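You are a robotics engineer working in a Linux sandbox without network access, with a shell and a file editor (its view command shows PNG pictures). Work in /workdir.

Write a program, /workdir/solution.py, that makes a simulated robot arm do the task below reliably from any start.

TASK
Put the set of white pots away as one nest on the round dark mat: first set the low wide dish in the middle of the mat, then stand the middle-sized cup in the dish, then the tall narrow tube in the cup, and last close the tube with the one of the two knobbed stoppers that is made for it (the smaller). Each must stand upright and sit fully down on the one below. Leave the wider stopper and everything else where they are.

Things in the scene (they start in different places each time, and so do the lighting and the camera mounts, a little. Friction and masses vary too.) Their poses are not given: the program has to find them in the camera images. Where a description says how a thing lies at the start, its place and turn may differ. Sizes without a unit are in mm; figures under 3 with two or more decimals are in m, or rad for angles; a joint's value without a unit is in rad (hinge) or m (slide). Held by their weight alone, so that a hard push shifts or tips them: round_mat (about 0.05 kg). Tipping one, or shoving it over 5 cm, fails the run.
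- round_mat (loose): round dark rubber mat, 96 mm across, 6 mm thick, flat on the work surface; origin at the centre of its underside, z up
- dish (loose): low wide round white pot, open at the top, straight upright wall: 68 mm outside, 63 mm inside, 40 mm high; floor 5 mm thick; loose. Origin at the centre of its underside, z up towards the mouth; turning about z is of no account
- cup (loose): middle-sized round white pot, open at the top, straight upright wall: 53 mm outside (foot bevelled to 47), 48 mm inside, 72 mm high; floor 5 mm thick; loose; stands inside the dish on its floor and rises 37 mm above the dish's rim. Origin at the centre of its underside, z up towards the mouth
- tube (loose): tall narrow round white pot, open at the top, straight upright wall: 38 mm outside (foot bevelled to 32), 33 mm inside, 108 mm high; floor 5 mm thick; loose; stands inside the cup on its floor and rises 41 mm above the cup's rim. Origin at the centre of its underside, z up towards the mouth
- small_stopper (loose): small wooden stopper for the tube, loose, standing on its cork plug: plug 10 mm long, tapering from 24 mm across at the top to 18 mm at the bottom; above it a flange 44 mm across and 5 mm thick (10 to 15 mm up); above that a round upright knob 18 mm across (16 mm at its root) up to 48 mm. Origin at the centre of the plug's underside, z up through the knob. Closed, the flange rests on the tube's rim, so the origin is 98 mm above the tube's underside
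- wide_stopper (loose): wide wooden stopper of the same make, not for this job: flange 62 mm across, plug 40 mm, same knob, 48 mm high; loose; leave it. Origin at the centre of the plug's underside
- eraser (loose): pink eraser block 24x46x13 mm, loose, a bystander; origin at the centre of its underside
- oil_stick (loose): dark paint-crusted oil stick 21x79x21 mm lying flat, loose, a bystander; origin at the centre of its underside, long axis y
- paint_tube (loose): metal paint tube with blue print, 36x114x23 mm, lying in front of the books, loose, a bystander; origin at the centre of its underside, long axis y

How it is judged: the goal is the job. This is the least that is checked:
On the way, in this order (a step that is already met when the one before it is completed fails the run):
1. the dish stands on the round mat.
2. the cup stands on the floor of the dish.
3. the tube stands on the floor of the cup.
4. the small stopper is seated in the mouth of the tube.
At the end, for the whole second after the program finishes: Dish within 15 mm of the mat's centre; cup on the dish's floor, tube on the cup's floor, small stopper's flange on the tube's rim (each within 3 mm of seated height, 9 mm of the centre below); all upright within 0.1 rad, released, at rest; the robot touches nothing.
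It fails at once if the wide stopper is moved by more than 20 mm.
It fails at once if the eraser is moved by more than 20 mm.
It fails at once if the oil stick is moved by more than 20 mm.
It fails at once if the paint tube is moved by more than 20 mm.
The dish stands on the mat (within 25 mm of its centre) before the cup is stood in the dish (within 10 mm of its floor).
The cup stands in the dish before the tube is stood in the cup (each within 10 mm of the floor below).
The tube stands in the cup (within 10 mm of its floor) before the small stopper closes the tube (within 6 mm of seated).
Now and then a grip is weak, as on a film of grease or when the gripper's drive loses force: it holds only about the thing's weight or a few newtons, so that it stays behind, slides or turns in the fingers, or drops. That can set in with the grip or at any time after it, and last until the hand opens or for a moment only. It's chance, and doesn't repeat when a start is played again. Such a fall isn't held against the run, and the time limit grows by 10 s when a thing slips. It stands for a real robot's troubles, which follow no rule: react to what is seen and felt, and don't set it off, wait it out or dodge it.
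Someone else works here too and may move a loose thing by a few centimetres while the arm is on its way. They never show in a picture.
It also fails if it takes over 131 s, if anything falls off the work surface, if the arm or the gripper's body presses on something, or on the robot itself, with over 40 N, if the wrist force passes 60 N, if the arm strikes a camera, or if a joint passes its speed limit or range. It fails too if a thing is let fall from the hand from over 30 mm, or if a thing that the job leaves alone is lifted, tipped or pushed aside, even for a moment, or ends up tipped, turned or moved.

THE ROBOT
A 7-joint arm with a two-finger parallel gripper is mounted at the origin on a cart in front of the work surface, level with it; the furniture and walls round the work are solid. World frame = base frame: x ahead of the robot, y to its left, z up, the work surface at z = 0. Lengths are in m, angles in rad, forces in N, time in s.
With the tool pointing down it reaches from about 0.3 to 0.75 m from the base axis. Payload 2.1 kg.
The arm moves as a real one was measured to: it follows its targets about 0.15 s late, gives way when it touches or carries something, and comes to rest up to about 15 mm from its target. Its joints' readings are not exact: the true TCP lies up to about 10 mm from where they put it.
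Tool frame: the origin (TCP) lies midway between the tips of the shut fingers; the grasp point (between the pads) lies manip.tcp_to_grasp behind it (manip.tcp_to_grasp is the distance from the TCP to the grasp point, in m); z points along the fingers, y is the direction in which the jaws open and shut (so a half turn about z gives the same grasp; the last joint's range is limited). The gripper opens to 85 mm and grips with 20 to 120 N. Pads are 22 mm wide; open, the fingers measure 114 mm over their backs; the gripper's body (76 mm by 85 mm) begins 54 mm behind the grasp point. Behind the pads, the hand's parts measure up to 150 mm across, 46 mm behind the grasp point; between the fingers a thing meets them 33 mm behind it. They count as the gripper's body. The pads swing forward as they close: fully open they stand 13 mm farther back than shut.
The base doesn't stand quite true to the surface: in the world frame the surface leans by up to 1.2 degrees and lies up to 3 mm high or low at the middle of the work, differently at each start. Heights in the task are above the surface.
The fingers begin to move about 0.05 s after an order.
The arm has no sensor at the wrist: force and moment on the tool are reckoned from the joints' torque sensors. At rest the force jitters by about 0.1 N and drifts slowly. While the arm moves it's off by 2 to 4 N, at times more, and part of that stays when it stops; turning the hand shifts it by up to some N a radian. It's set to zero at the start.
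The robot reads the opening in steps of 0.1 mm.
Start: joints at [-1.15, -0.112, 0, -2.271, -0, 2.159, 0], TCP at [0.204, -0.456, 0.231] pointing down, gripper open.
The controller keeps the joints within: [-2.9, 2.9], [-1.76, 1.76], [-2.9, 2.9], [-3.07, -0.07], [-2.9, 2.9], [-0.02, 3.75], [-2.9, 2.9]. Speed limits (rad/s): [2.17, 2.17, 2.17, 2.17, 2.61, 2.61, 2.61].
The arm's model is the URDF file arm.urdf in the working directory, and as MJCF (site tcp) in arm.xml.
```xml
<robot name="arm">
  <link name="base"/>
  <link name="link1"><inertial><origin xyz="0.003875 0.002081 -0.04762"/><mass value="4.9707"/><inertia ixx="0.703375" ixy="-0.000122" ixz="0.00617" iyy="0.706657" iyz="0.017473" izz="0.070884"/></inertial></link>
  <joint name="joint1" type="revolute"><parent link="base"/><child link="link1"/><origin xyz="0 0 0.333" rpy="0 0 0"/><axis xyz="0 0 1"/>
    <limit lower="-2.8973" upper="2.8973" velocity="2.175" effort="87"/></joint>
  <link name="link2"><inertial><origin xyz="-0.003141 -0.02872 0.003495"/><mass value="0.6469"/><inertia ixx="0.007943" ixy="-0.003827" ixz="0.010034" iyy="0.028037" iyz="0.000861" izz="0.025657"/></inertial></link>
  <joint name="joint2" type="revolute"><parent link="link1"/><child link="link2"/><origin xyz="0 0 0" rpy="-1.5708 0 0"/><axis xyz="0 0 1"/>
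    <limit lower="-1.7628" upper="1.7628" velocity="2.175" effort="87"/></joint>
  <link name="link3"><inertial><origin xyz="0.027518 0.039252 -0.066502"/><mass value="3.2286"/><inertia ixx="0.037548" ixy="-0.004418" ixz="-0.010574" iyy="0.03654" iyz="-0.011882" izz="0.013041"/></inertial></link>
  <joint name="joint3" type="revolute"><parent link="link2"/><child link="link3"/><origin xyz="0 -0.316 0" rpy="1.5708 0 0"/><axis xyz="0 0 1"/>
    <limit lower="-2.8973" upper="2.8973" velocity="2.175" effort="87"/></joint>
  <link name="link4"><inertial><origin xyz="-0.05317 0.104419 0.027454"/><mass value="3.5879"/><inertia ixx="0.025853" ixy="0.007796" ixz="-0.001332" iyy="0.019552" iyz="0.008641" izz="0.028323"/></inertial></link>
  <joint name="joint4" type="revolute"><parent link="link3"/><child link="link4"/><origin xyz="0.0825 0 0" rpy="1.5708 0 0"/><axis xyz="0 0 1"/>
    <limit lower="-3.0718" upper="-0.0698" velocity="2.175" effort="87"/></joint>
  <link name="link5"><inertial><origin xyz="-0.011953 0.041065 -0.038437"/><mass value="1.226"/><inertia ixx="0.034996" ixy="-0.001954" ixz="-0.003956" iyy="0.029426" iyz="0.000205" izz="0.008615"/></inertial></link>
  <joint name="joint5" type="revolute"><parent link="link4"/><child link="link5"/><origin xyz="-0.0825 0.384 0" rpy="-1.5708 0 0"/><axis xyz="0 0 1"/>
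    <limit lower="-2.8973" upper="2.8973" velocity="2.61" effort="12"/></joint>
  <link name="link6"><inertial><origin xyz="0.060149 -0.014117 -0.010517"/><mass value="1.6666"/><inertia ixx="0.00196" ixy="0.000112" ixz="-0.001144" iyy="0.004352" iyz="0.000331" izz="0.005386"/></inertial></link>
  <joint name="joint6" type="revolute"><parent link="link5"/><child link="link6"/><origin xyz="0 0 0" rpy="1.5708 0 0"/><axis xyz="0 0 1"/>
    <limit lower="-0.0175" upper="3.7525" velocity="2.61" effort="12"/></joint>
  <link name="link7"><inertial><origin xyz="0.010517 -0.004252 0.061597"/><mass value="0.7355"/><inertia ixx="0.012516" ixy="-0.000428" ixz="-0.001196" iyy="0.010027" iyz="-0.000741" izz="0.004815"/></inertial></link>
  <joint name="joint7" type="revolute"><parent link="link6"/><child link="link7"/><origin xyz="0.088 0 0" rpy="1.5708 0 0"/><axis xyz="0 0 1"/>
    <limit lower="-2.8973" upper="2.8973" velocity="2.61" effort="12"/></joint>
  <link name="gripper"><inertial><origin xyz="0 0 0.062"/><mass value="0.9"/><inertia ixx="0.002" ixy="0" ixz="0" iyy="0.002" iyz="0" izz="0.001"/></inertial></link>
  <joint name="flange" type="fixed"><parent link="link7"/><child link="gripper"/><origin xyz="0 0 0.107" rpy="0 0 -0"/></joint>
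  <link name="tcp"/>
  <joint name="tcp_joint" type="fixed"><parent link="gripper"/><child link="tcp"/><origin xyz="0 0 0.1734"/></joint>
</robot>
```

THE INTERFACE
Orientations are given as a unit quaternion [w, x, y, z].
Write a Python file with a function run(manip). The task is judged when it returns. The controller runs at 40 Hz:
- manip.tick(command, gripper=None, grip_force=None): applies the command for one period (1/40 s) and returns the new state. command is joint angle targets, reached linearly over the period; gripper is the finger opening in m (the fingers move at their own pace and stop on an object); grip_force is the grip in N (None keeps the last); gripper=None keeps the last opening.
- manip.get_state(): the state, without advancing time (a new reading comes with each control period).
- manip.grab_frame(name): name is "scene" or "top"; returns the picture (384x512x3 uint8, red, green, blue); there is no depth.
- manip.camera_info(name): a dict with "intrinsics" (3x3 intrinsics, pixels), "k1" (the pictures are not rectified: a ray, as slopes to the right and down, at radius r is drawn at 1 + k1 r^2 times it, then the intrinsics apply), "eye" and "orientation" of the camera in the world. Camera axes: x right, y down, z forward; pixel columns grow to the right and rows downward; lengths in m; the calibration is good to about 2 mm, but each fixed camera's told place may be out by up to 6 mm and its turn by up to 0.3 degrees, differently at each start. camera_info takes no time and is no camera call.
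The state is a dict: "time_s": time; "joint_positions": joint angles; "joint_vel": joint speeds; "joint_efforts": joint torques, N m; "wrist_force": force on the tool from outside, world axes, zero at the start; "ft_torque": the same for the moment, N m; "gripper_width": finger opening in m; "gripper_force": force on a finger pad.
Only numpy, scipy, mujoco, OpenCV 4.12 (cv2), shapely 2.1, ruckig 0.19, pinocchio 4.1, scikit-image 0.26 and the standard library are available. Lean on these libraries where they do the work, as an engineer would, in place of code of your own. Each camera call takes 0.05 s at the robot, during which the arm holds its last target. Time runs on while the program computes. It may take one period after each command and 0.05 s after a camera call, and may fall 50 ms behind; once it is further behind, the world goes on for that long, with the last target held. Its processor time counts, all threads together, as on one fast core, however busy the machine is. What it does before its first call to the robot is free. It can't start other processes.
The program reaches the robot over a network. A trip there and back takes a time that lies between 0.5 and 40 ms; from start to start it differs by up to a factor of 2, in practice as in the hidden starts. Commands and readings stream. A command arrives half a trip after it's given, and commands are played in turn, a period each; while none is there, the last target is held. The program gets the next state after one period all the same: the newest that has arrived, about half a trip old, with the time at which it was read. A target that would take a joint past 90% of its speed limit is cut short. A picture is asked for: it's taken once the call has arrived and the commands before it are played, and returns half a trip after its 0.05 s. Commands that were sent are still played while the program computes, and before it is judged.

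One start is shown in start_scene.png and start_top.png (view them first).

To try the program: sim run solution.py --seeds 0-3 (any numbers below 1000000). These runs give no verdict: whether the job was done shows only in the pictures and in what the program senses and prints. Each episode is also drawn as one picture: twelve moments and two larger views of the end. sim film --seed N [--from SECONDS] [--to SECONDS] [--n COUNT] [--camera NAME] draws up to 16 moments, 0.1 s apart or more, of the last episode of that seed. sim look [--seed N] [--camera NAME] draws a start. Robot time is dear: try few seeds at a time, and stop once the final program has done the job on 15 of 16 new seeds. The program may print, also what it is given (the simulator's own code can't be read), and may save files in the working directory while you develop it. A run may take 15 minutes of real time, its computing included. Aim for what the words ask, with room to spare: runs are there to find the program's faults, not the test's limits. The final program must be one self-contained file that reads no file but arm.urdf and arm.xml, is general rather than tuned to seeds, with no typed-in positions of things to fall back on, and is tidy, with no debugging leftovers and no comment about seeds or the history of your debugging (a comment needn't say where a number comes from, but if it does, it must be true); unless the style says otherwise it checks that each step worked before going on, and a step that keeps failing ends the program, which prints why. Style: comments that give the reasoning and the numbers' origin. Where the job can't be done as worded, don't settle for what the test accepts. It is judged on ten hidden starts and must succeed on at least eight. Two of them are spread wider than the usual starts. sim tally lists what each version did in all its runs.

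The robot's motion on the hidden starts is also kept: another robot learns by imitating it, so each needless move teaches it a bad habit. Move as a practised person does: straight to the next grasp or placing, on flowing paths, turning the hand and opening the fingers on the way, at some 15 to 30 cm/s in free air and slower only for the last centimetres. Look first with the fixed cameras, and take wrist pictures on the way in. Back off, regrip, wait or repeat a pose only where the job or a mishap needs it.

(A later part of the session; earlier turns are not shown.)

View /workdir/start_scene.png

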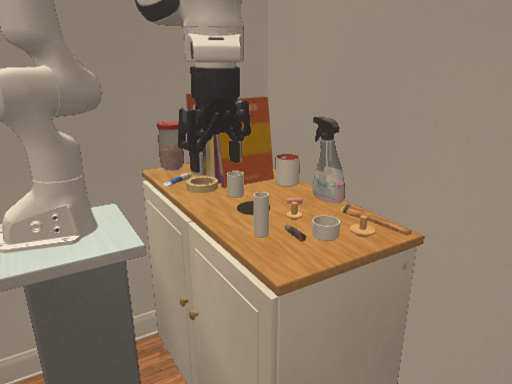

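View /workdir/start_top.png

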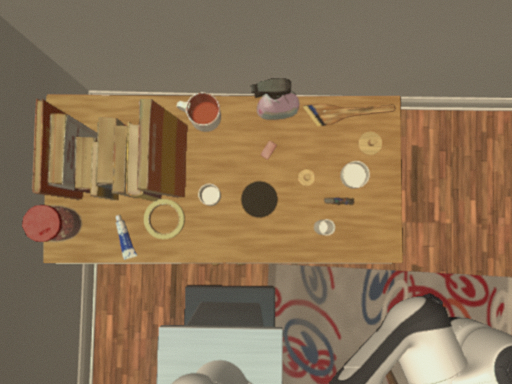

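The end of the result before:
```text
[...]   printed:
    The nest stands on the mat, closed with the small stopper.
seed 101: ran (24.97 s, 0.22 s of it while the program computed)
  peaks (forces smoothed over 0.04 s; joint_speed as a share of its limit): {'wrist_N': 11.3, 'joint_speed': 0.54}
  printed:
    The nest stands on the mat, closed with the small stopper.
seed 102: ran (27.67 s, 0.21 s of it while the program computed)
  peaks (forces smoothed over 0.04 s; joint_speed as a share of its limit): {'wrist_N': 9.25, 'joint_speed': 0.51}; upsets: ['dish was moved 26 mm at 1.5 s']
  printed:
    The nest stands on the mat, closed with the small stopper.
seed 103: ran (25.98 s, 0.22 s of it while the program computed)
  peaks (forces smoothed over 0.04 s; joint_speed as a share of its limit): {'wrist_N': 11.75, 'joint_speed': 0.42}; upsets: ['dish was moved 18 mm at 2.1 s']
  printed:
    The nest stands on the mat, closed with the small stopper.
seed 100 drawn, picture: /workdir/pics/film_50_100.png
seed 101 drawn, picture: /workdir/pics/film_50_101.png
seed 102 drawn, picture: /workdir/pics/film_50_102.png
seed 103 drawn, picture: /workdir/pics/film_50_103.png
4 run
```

```bash
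cd /workdir && sim look --seed 100 --camera scene; cat > ends.py <<'E'
import sys,glob,os,re,subprocess,cv2,numpy as np
rows=[]
for s in sys.argv[1:]:
    f=cv2.imread(max(glob.glob(f'pics/film_*_{s}.png'),key=os.path.getmtime));top,scene=f[675:,:600],f[675:,600:];r=[]
    for cam,end,(x,y,w,h) in(('scene',scene,(170,140,360,225)),('top',top,(110,80,400,250))):
        o=subprocess.run(['sim','look','--seed',s,'--camera',cam],capture_output=True,text=True).stdout
        st=cv2.resize(cv2.imread(re.search(r'/\S+\.png',o)[0]),(600,450),interpolation=cv2.INTER_AREA)
        r+=[cv2.resize(i[y:y+h,x:x+w],(496,310),interpolation=cv2.INTER_CUBIC) for i in(st,end)]
    r=np.hstack(r);cv2.putText(r,s,(5,25),0,.9,(255,255,255),2);rows.append(r)
cv2.imwrite('z.png',np.vstack(rows))
E
python ends.py 100 101 102 103
```

View /workdir/z.png

```text
picture: /workdir/pics/look_115.png
```

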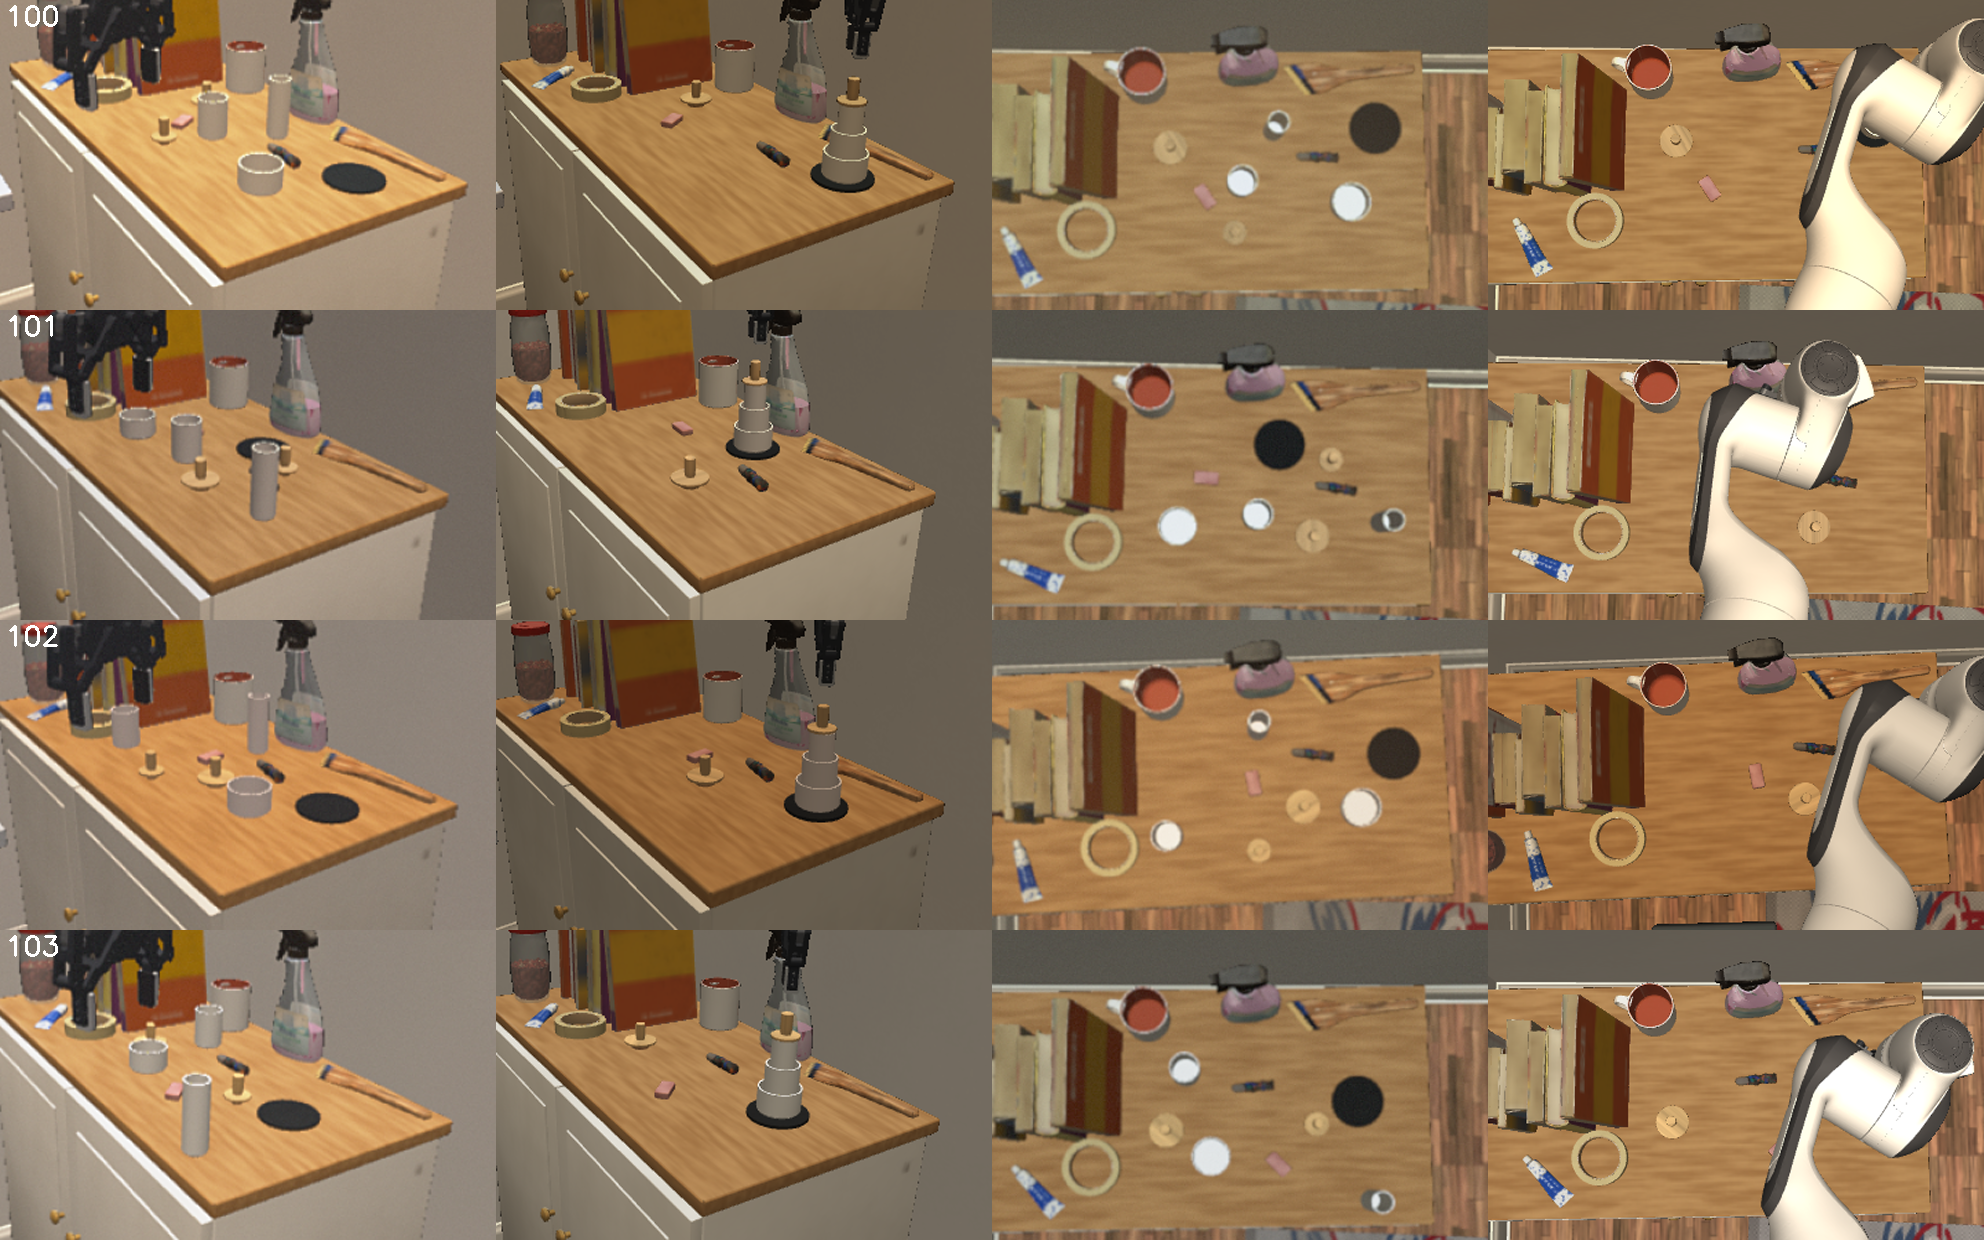

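```bash
cd /workdir && sim run solution.py --seeds 104-107 | sed 's/(forces smoothed.*limit)//' | grep -v 'drawn\|printed:'; python ends.py 104 105 106 107
```

View /workdir/z.png

```text
seed 104: ran (23.84 s, 0.22 s of it while the program computed)
  peaks : {'wrist_N': 12.55, 'joint_speed': 0.55}
    The nest stands on the mat, closed with the small stopper.
seed 105: ran (24.58 s, 0.21 s of it while the program computed)
  peaks : {'wrist_N': 9.54, 'joint_speed': 0.51}; upsets: ['dish was moved 29 mm at 2.1 s']
    The nest stands on the mat, closed with the small stopper.
seed 106: ran (24.3 s, 0.22 s of it while the program computed)
  peaks : {'wrist_N': 15.67, 'joint_speed': 0.35}
    The nest stands on the mat, closed with the small stopper.
seed 107: ran (22.62 s, 0.21 s of it while the program computed)
  peaks : {'wrist_N': 10.32, 'joint_speed': 0.43}
    The nest stands on the mat, closed with the small stopper.
4 run
```

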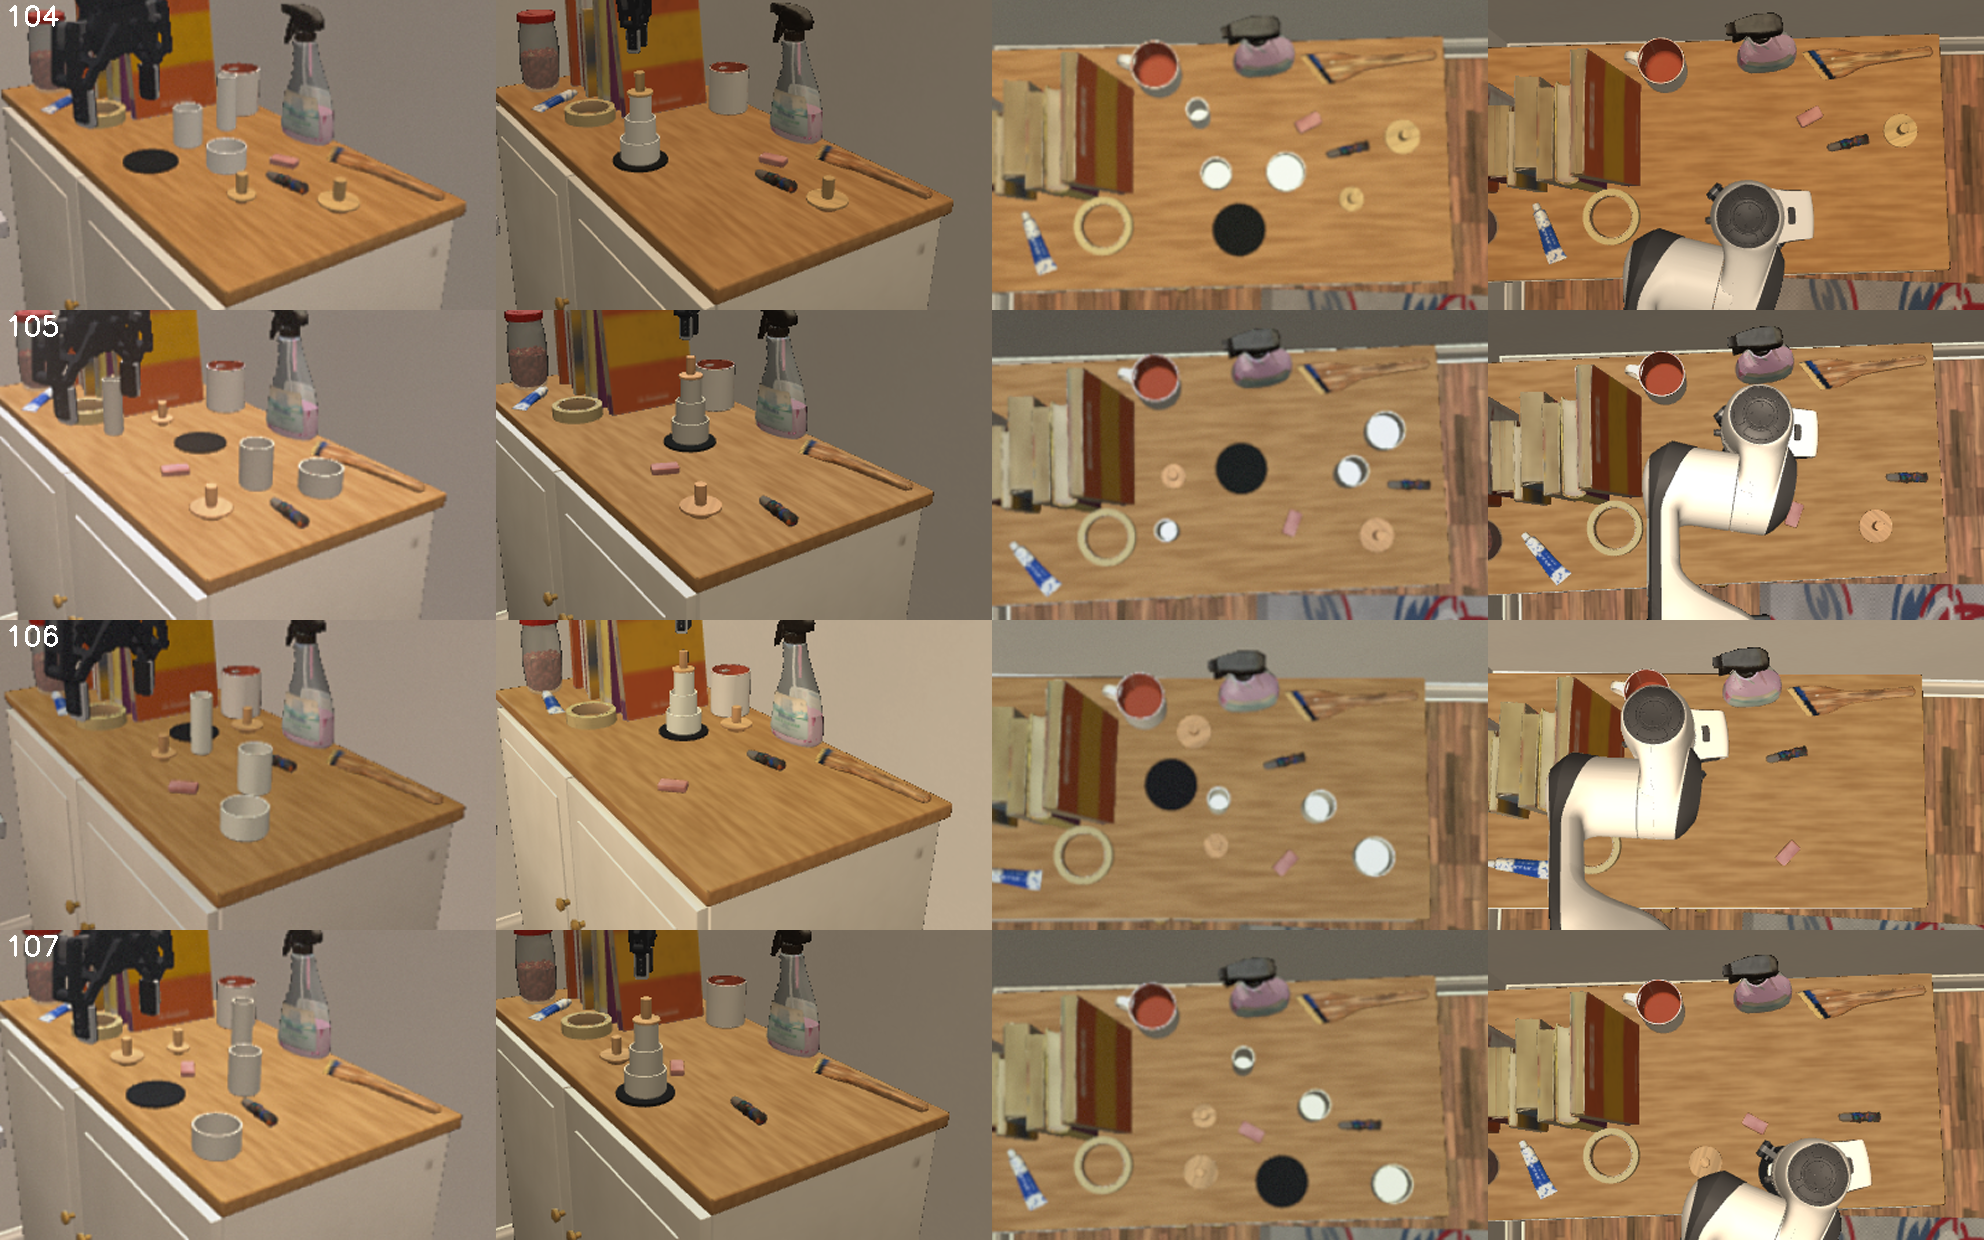

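```bash
cd /workdir && sim run solution.py --seeds 108-111 | sed 's/(forces smoothed.*limit)//' | grep -v 'drawn\|printed:'; python ends.py 108 109 110 111
```

View /workdir/z.png

```text
seed 108: ran (30.52 s, 0.33 s of it while the program computed)
  peaks : {'wrist_N': 13.2, 'joint_speed': 0.52}; upsets: ['dish was moved 27 mm at 2.1 s']
    Trouble with the dish at 4.6 s: the fingers did not close on it squarely.
    The nest stands on the mat, closed with the small stopper.
seed 109: ran (24.92 s, 0.22 s of it while the program computed)
  peaks : {'wrist_N': 13.57, 'joint_speed': 0.31}
    Trouble with the cup at 8.5 s: the grip was weak.
    The nest stands on the mat, closed with the small stopper.
seed 110: ran (27.68 s, 0.25 s of it while the program computed)
  peaks : {'wrist_N': 10.81, 'joint_speed': 0.47}
    Trouble with the dish at 5.2 s: the grip was weak.
    The nest stands on the mat, closed with the small stopper.
seed 111: ran (27.46 s, 0.22 s of it while the program computed)
  peaks : {'wrist_N': 11.35, 'joint_speed': 0.39}
    Trouble with the tube at 14.5 s: the grip was weak.
    Trouble with the tube at 15.9 s: the grip was weak.
    The nest stands on the mat, closed with the small stopper.
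4 run
```

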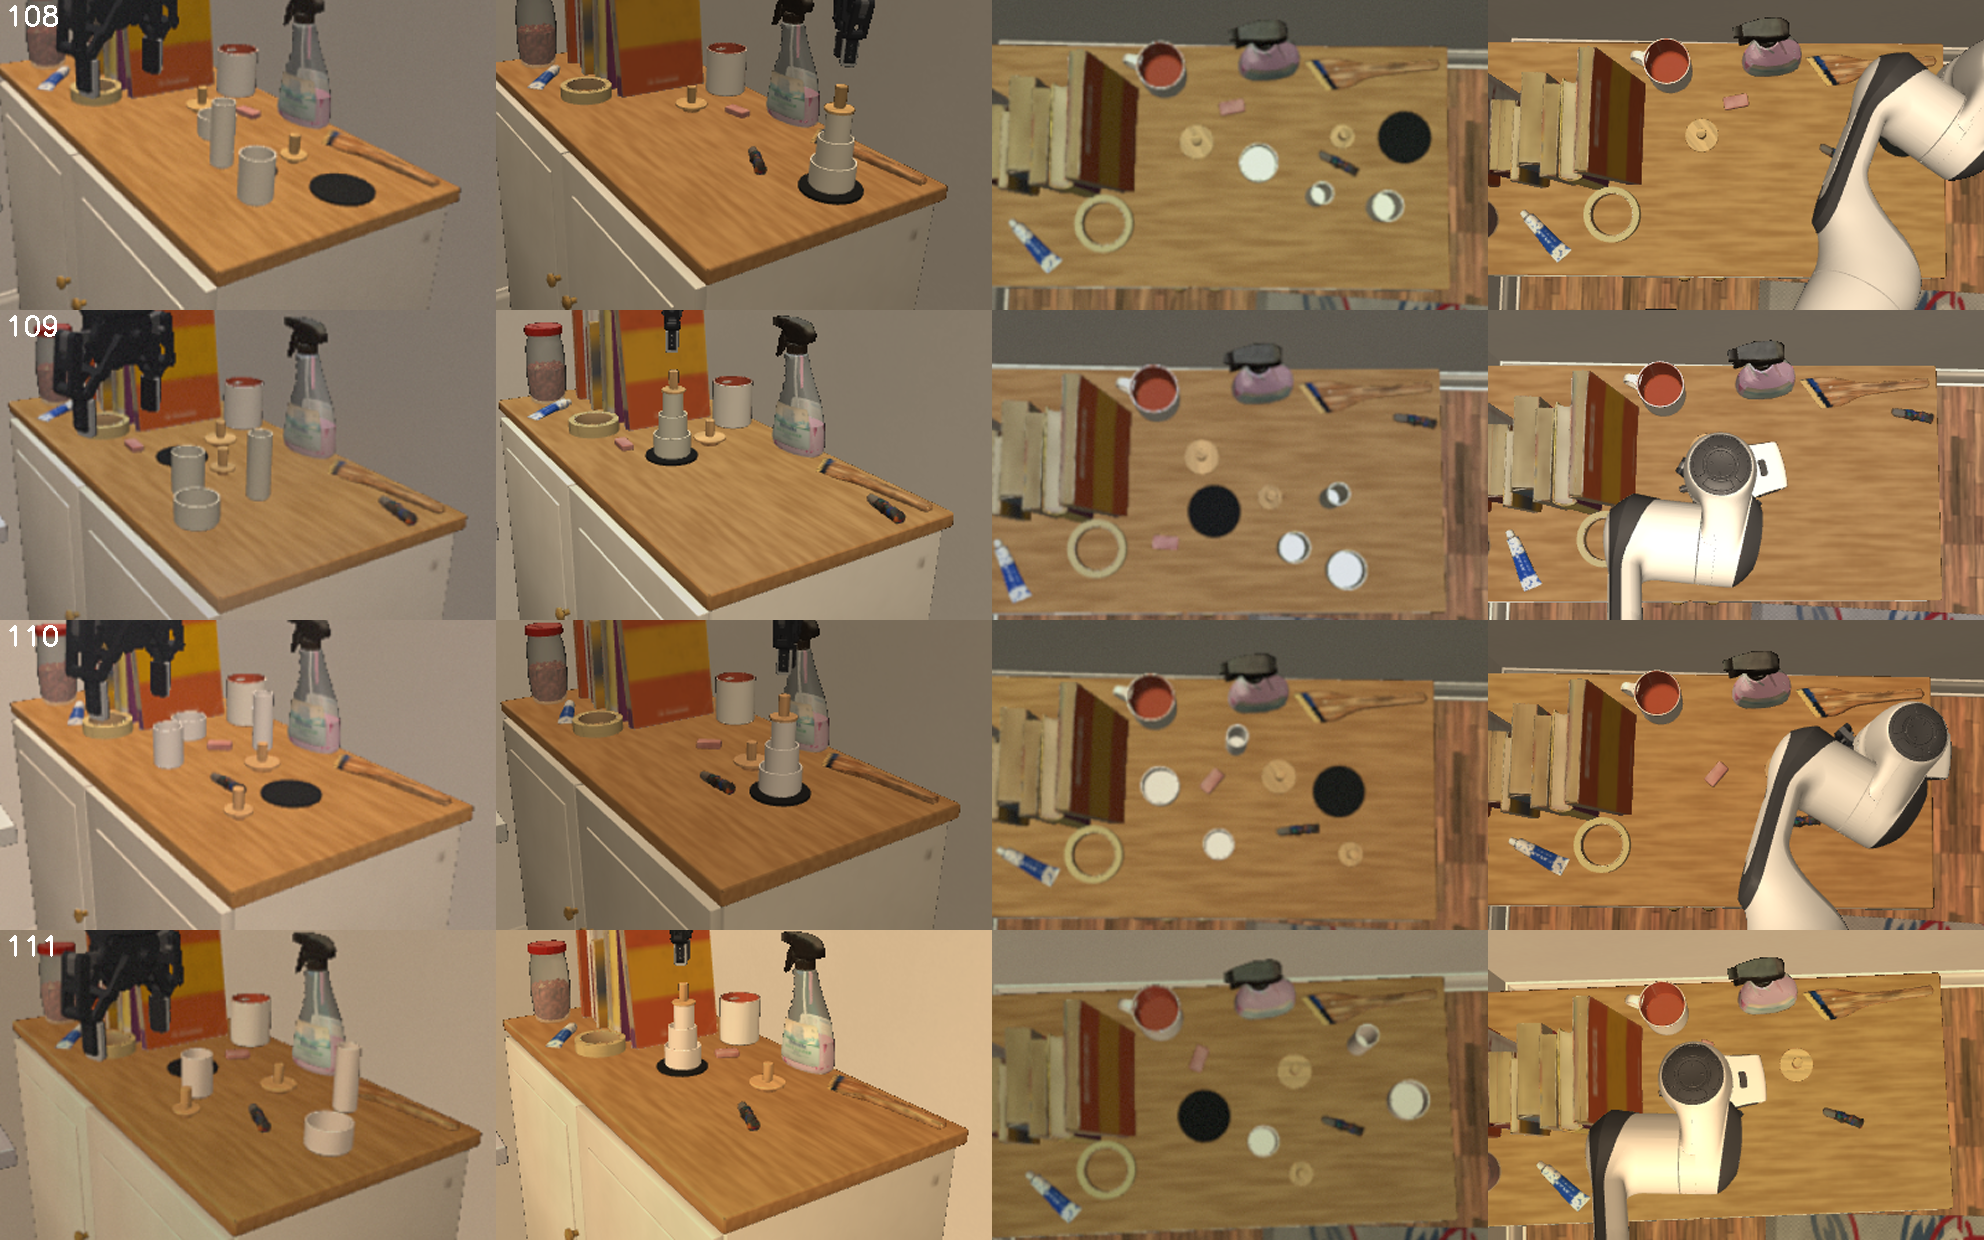

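```bash
cd /workdir && cp $(sim film --seed 108 --from 2 --to 11 --n 16 --camera scene | grep -o '/[^ ]*png') y.png; sim run solution.py --seeds 112-115 | sed 's/(forces smoothed.*limit)//' | grep -v 'drawn\|printed:'; python ends.py 112 113 114 115
```

View /workdir/y.png

View /workdir/z.png

```text
seed 112: ran (27.32 s, 0.23 s of it while the program computed)
  peaks : {'wrist_N': 11.49, 'joint_speed': 0.43}
    Trouble with the cup at 10.0 s: the grip was weak.
    The nest stands on the mat, closed with the small stopper.
seed 113: ran (23.12 s, 0.23 s of it while the program computed)
  peaks : {'wrist_N': 11.72, 'joint_speed': 0.36}
    The nest stands on the mat, closed with the small stopper.
seed 114: ran (27.1 s, 0.28 s of it while the program computed)
  peaks : {'wrist_N': 13.75, 'joint_speed': 0.38}
    The nest stands on the mat, closed with the small stopper.
seed 115: ran (24.06 s, 0.22 s of it while the program computed)
  peaks : {'wrist_N': 11.16, 'joint_speed': 0.44}
    The nest stands on the mat, closed with the small stopper.
4 run
```

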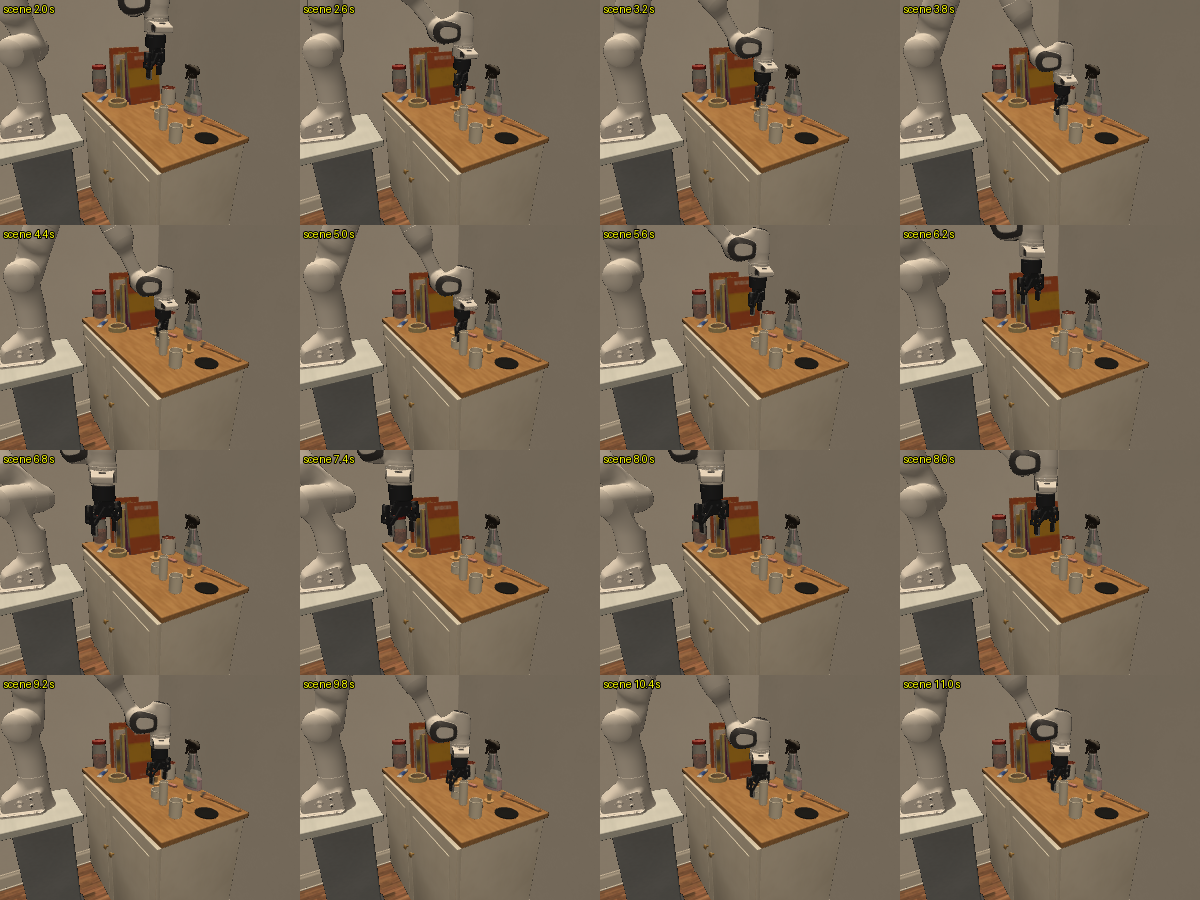

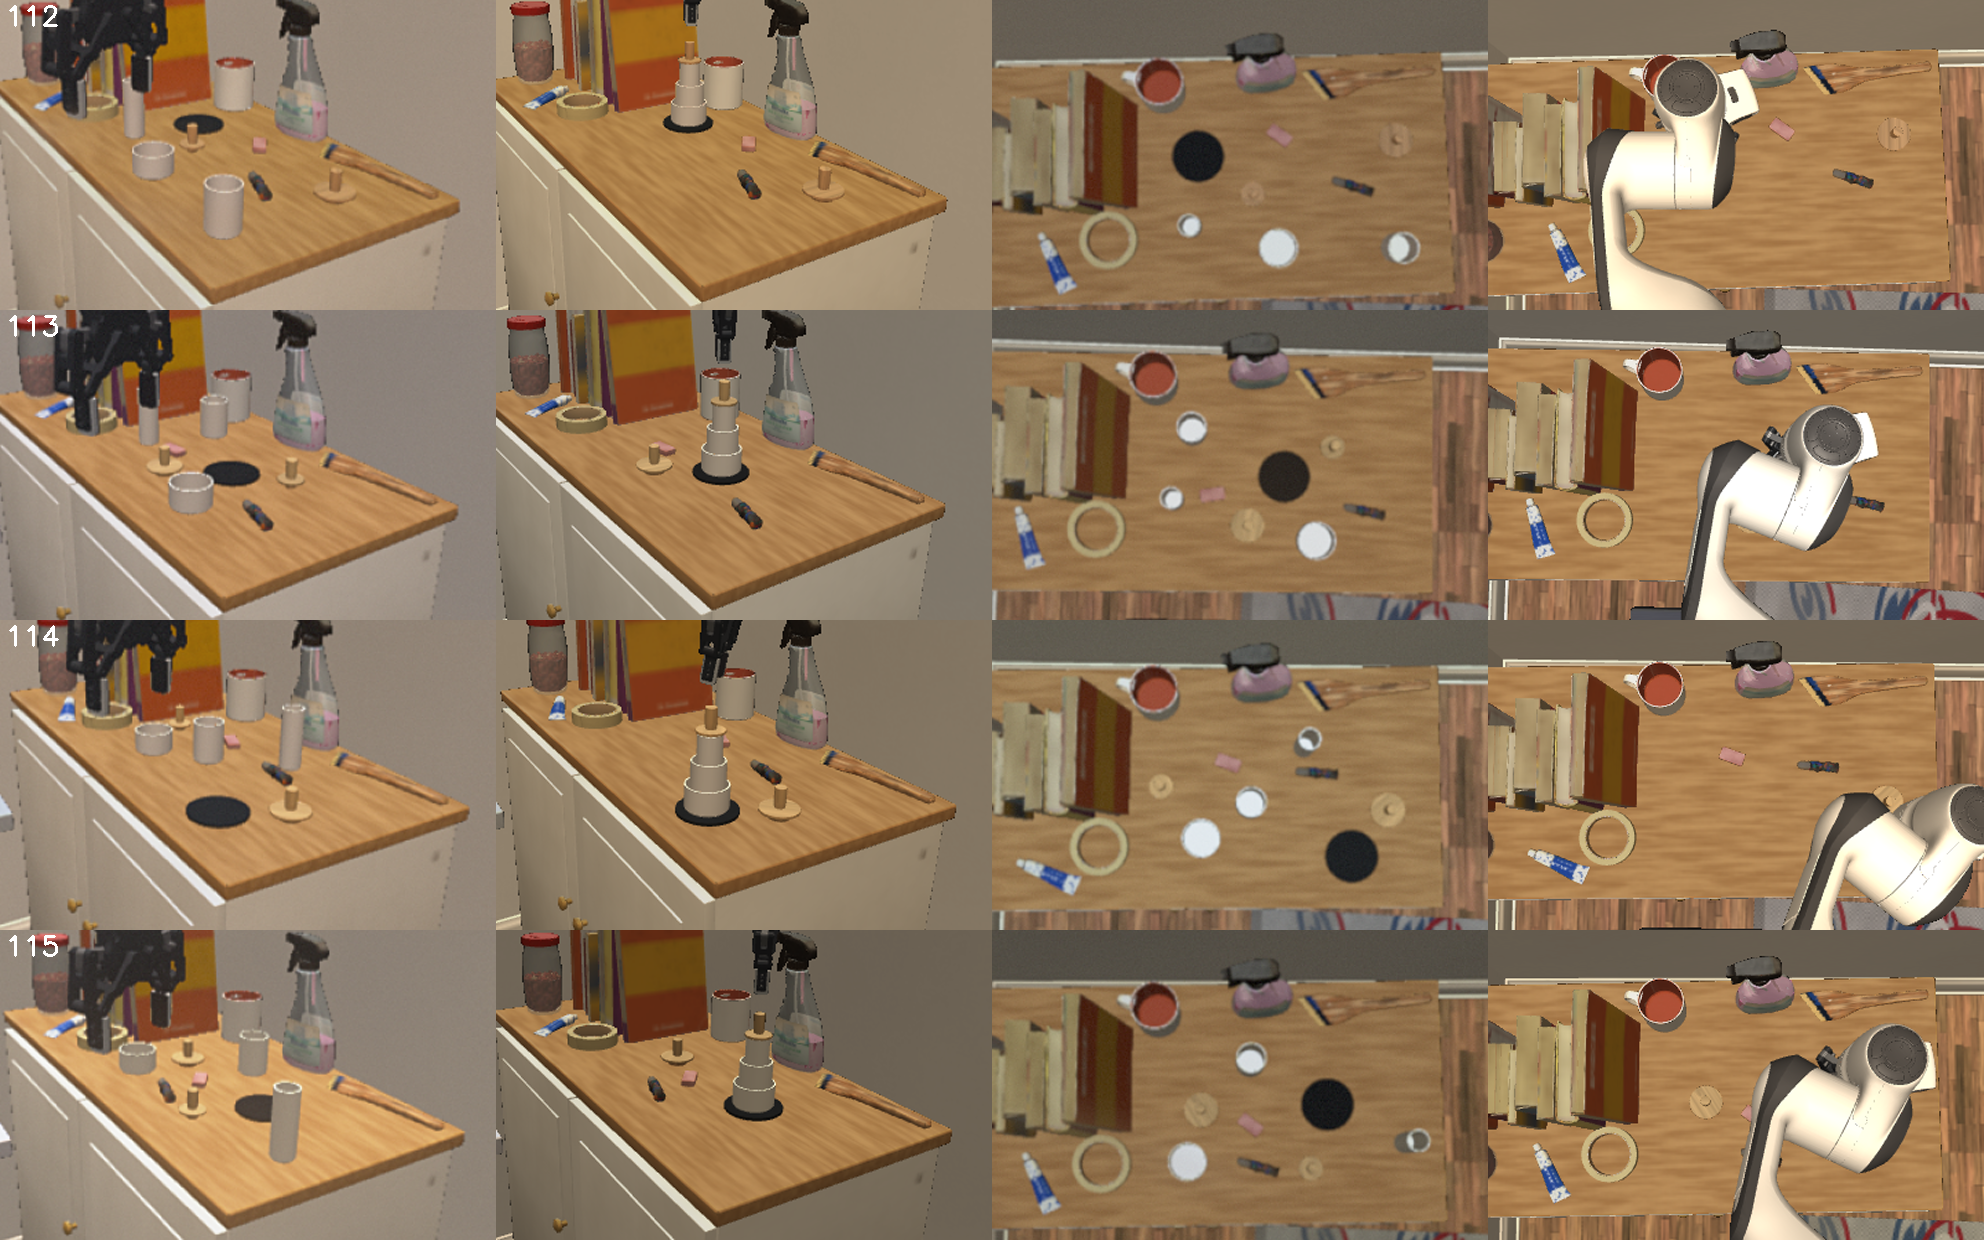

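```bash
cd /workdir && sim tally | cut -c1-260; ls -l --time-style=full-iso solution.py pics/film_50_100.png; wc -l solution.py; grep -n '^import\|^from\|print(' solution.py
```

```text
versions 1-6: 28 runs
version 7, dev.py: 8 runs, on seeds 5,7-12,40; peak wrist force 13 N, highest fall 22 mm, largest shift of a thing to be left alone 0 mm
version 8, dev.py: 1 runs, on seeds 5; peak wrist force 9 N, highest fall 5 mm, largest shift of a thing to be left alone 0 mm
version 9, dev.py: 1 runs, on seeds 9; peak wrist force 43 N, highest fall 11 mm, largest shift of a thing to be left alone 0 mm
version 10, dev.py: 1 runs, on seeds 6; peak wrist force 10 N, highest fall 65 mm, largest shift of a thing to be left alone 0 mm
version 11, dev.py: 1 runs, on seeds 12; peak wrist force 61 N, highest fall 73 mm, largest shift of a thing to be left alone 20 mm
version 12, dev.py: 1 runs, on seeds 12; peak wrist force 13 N, highest fall 73 mm, largest shift of a thing to be left alone 20 mm
version 13, dev.py: 1 runs, on seeds 7; peak wrist force 18 N, highest fall 60 mm, largest shift of a thing to be left alone 66 mm
version 14, dev.py: 1 runs, on seeds 13; peak wrist force 9 N, highest fall 95 mm, largest shift of a thing to be left alone 10 mm
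version 15, dev.py: 1 runs, on seeds 18; peak wrist force 11 N, highest fall 0 mm, largest shift of a thing to be left alone 0 mm
version 16, dev.py: 1 runs, on seeds 7; peak wrist force 9 N, highest fall 70 mm, largest shift of a thing to be left alone 82 mm
version 17, dev.py: 1 runs, on seeds 8; peak wrist force 11 N, highest fall 59 mm, largest shift of a thing to be left alone 0 mm
version 18, solution.py as it stands: 16 runs, on seeds 100-115; peak wrist force 16 N, highest fall 0 mm, largest shift of a thing to be left alone 0 mm
-rw-r--r-- 1 agent agent 770363 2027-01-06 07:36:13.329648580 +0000 pics/film_50_100.png
-rw-r--r-- 1 agent agent  70733 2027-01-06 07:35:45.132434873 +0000 solution.py
1403 solution.py
5:from outlines of the things and of the robot's own hand in both cameras (View, Eyes). Pictures
8:from collections import Counter, deque
9:from dataclasses import dataclass
11:import cv2
12:import numpy as np
13:import pinocchio as pin
14:import shapely
15:from scipy.optimize import minimize
16:from scipy.spatial.distance import cdist
17:from scipy.spatial.transform import Rotation
1392:                print(f"Trouble with the {name} at {self.arm.state['time_s']:.1f} s: {mishap}.")
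1401:        print(f"Giving up: {reason}.")
1403:        print("The nest stands on the mat, closed with the small stopper.")
```

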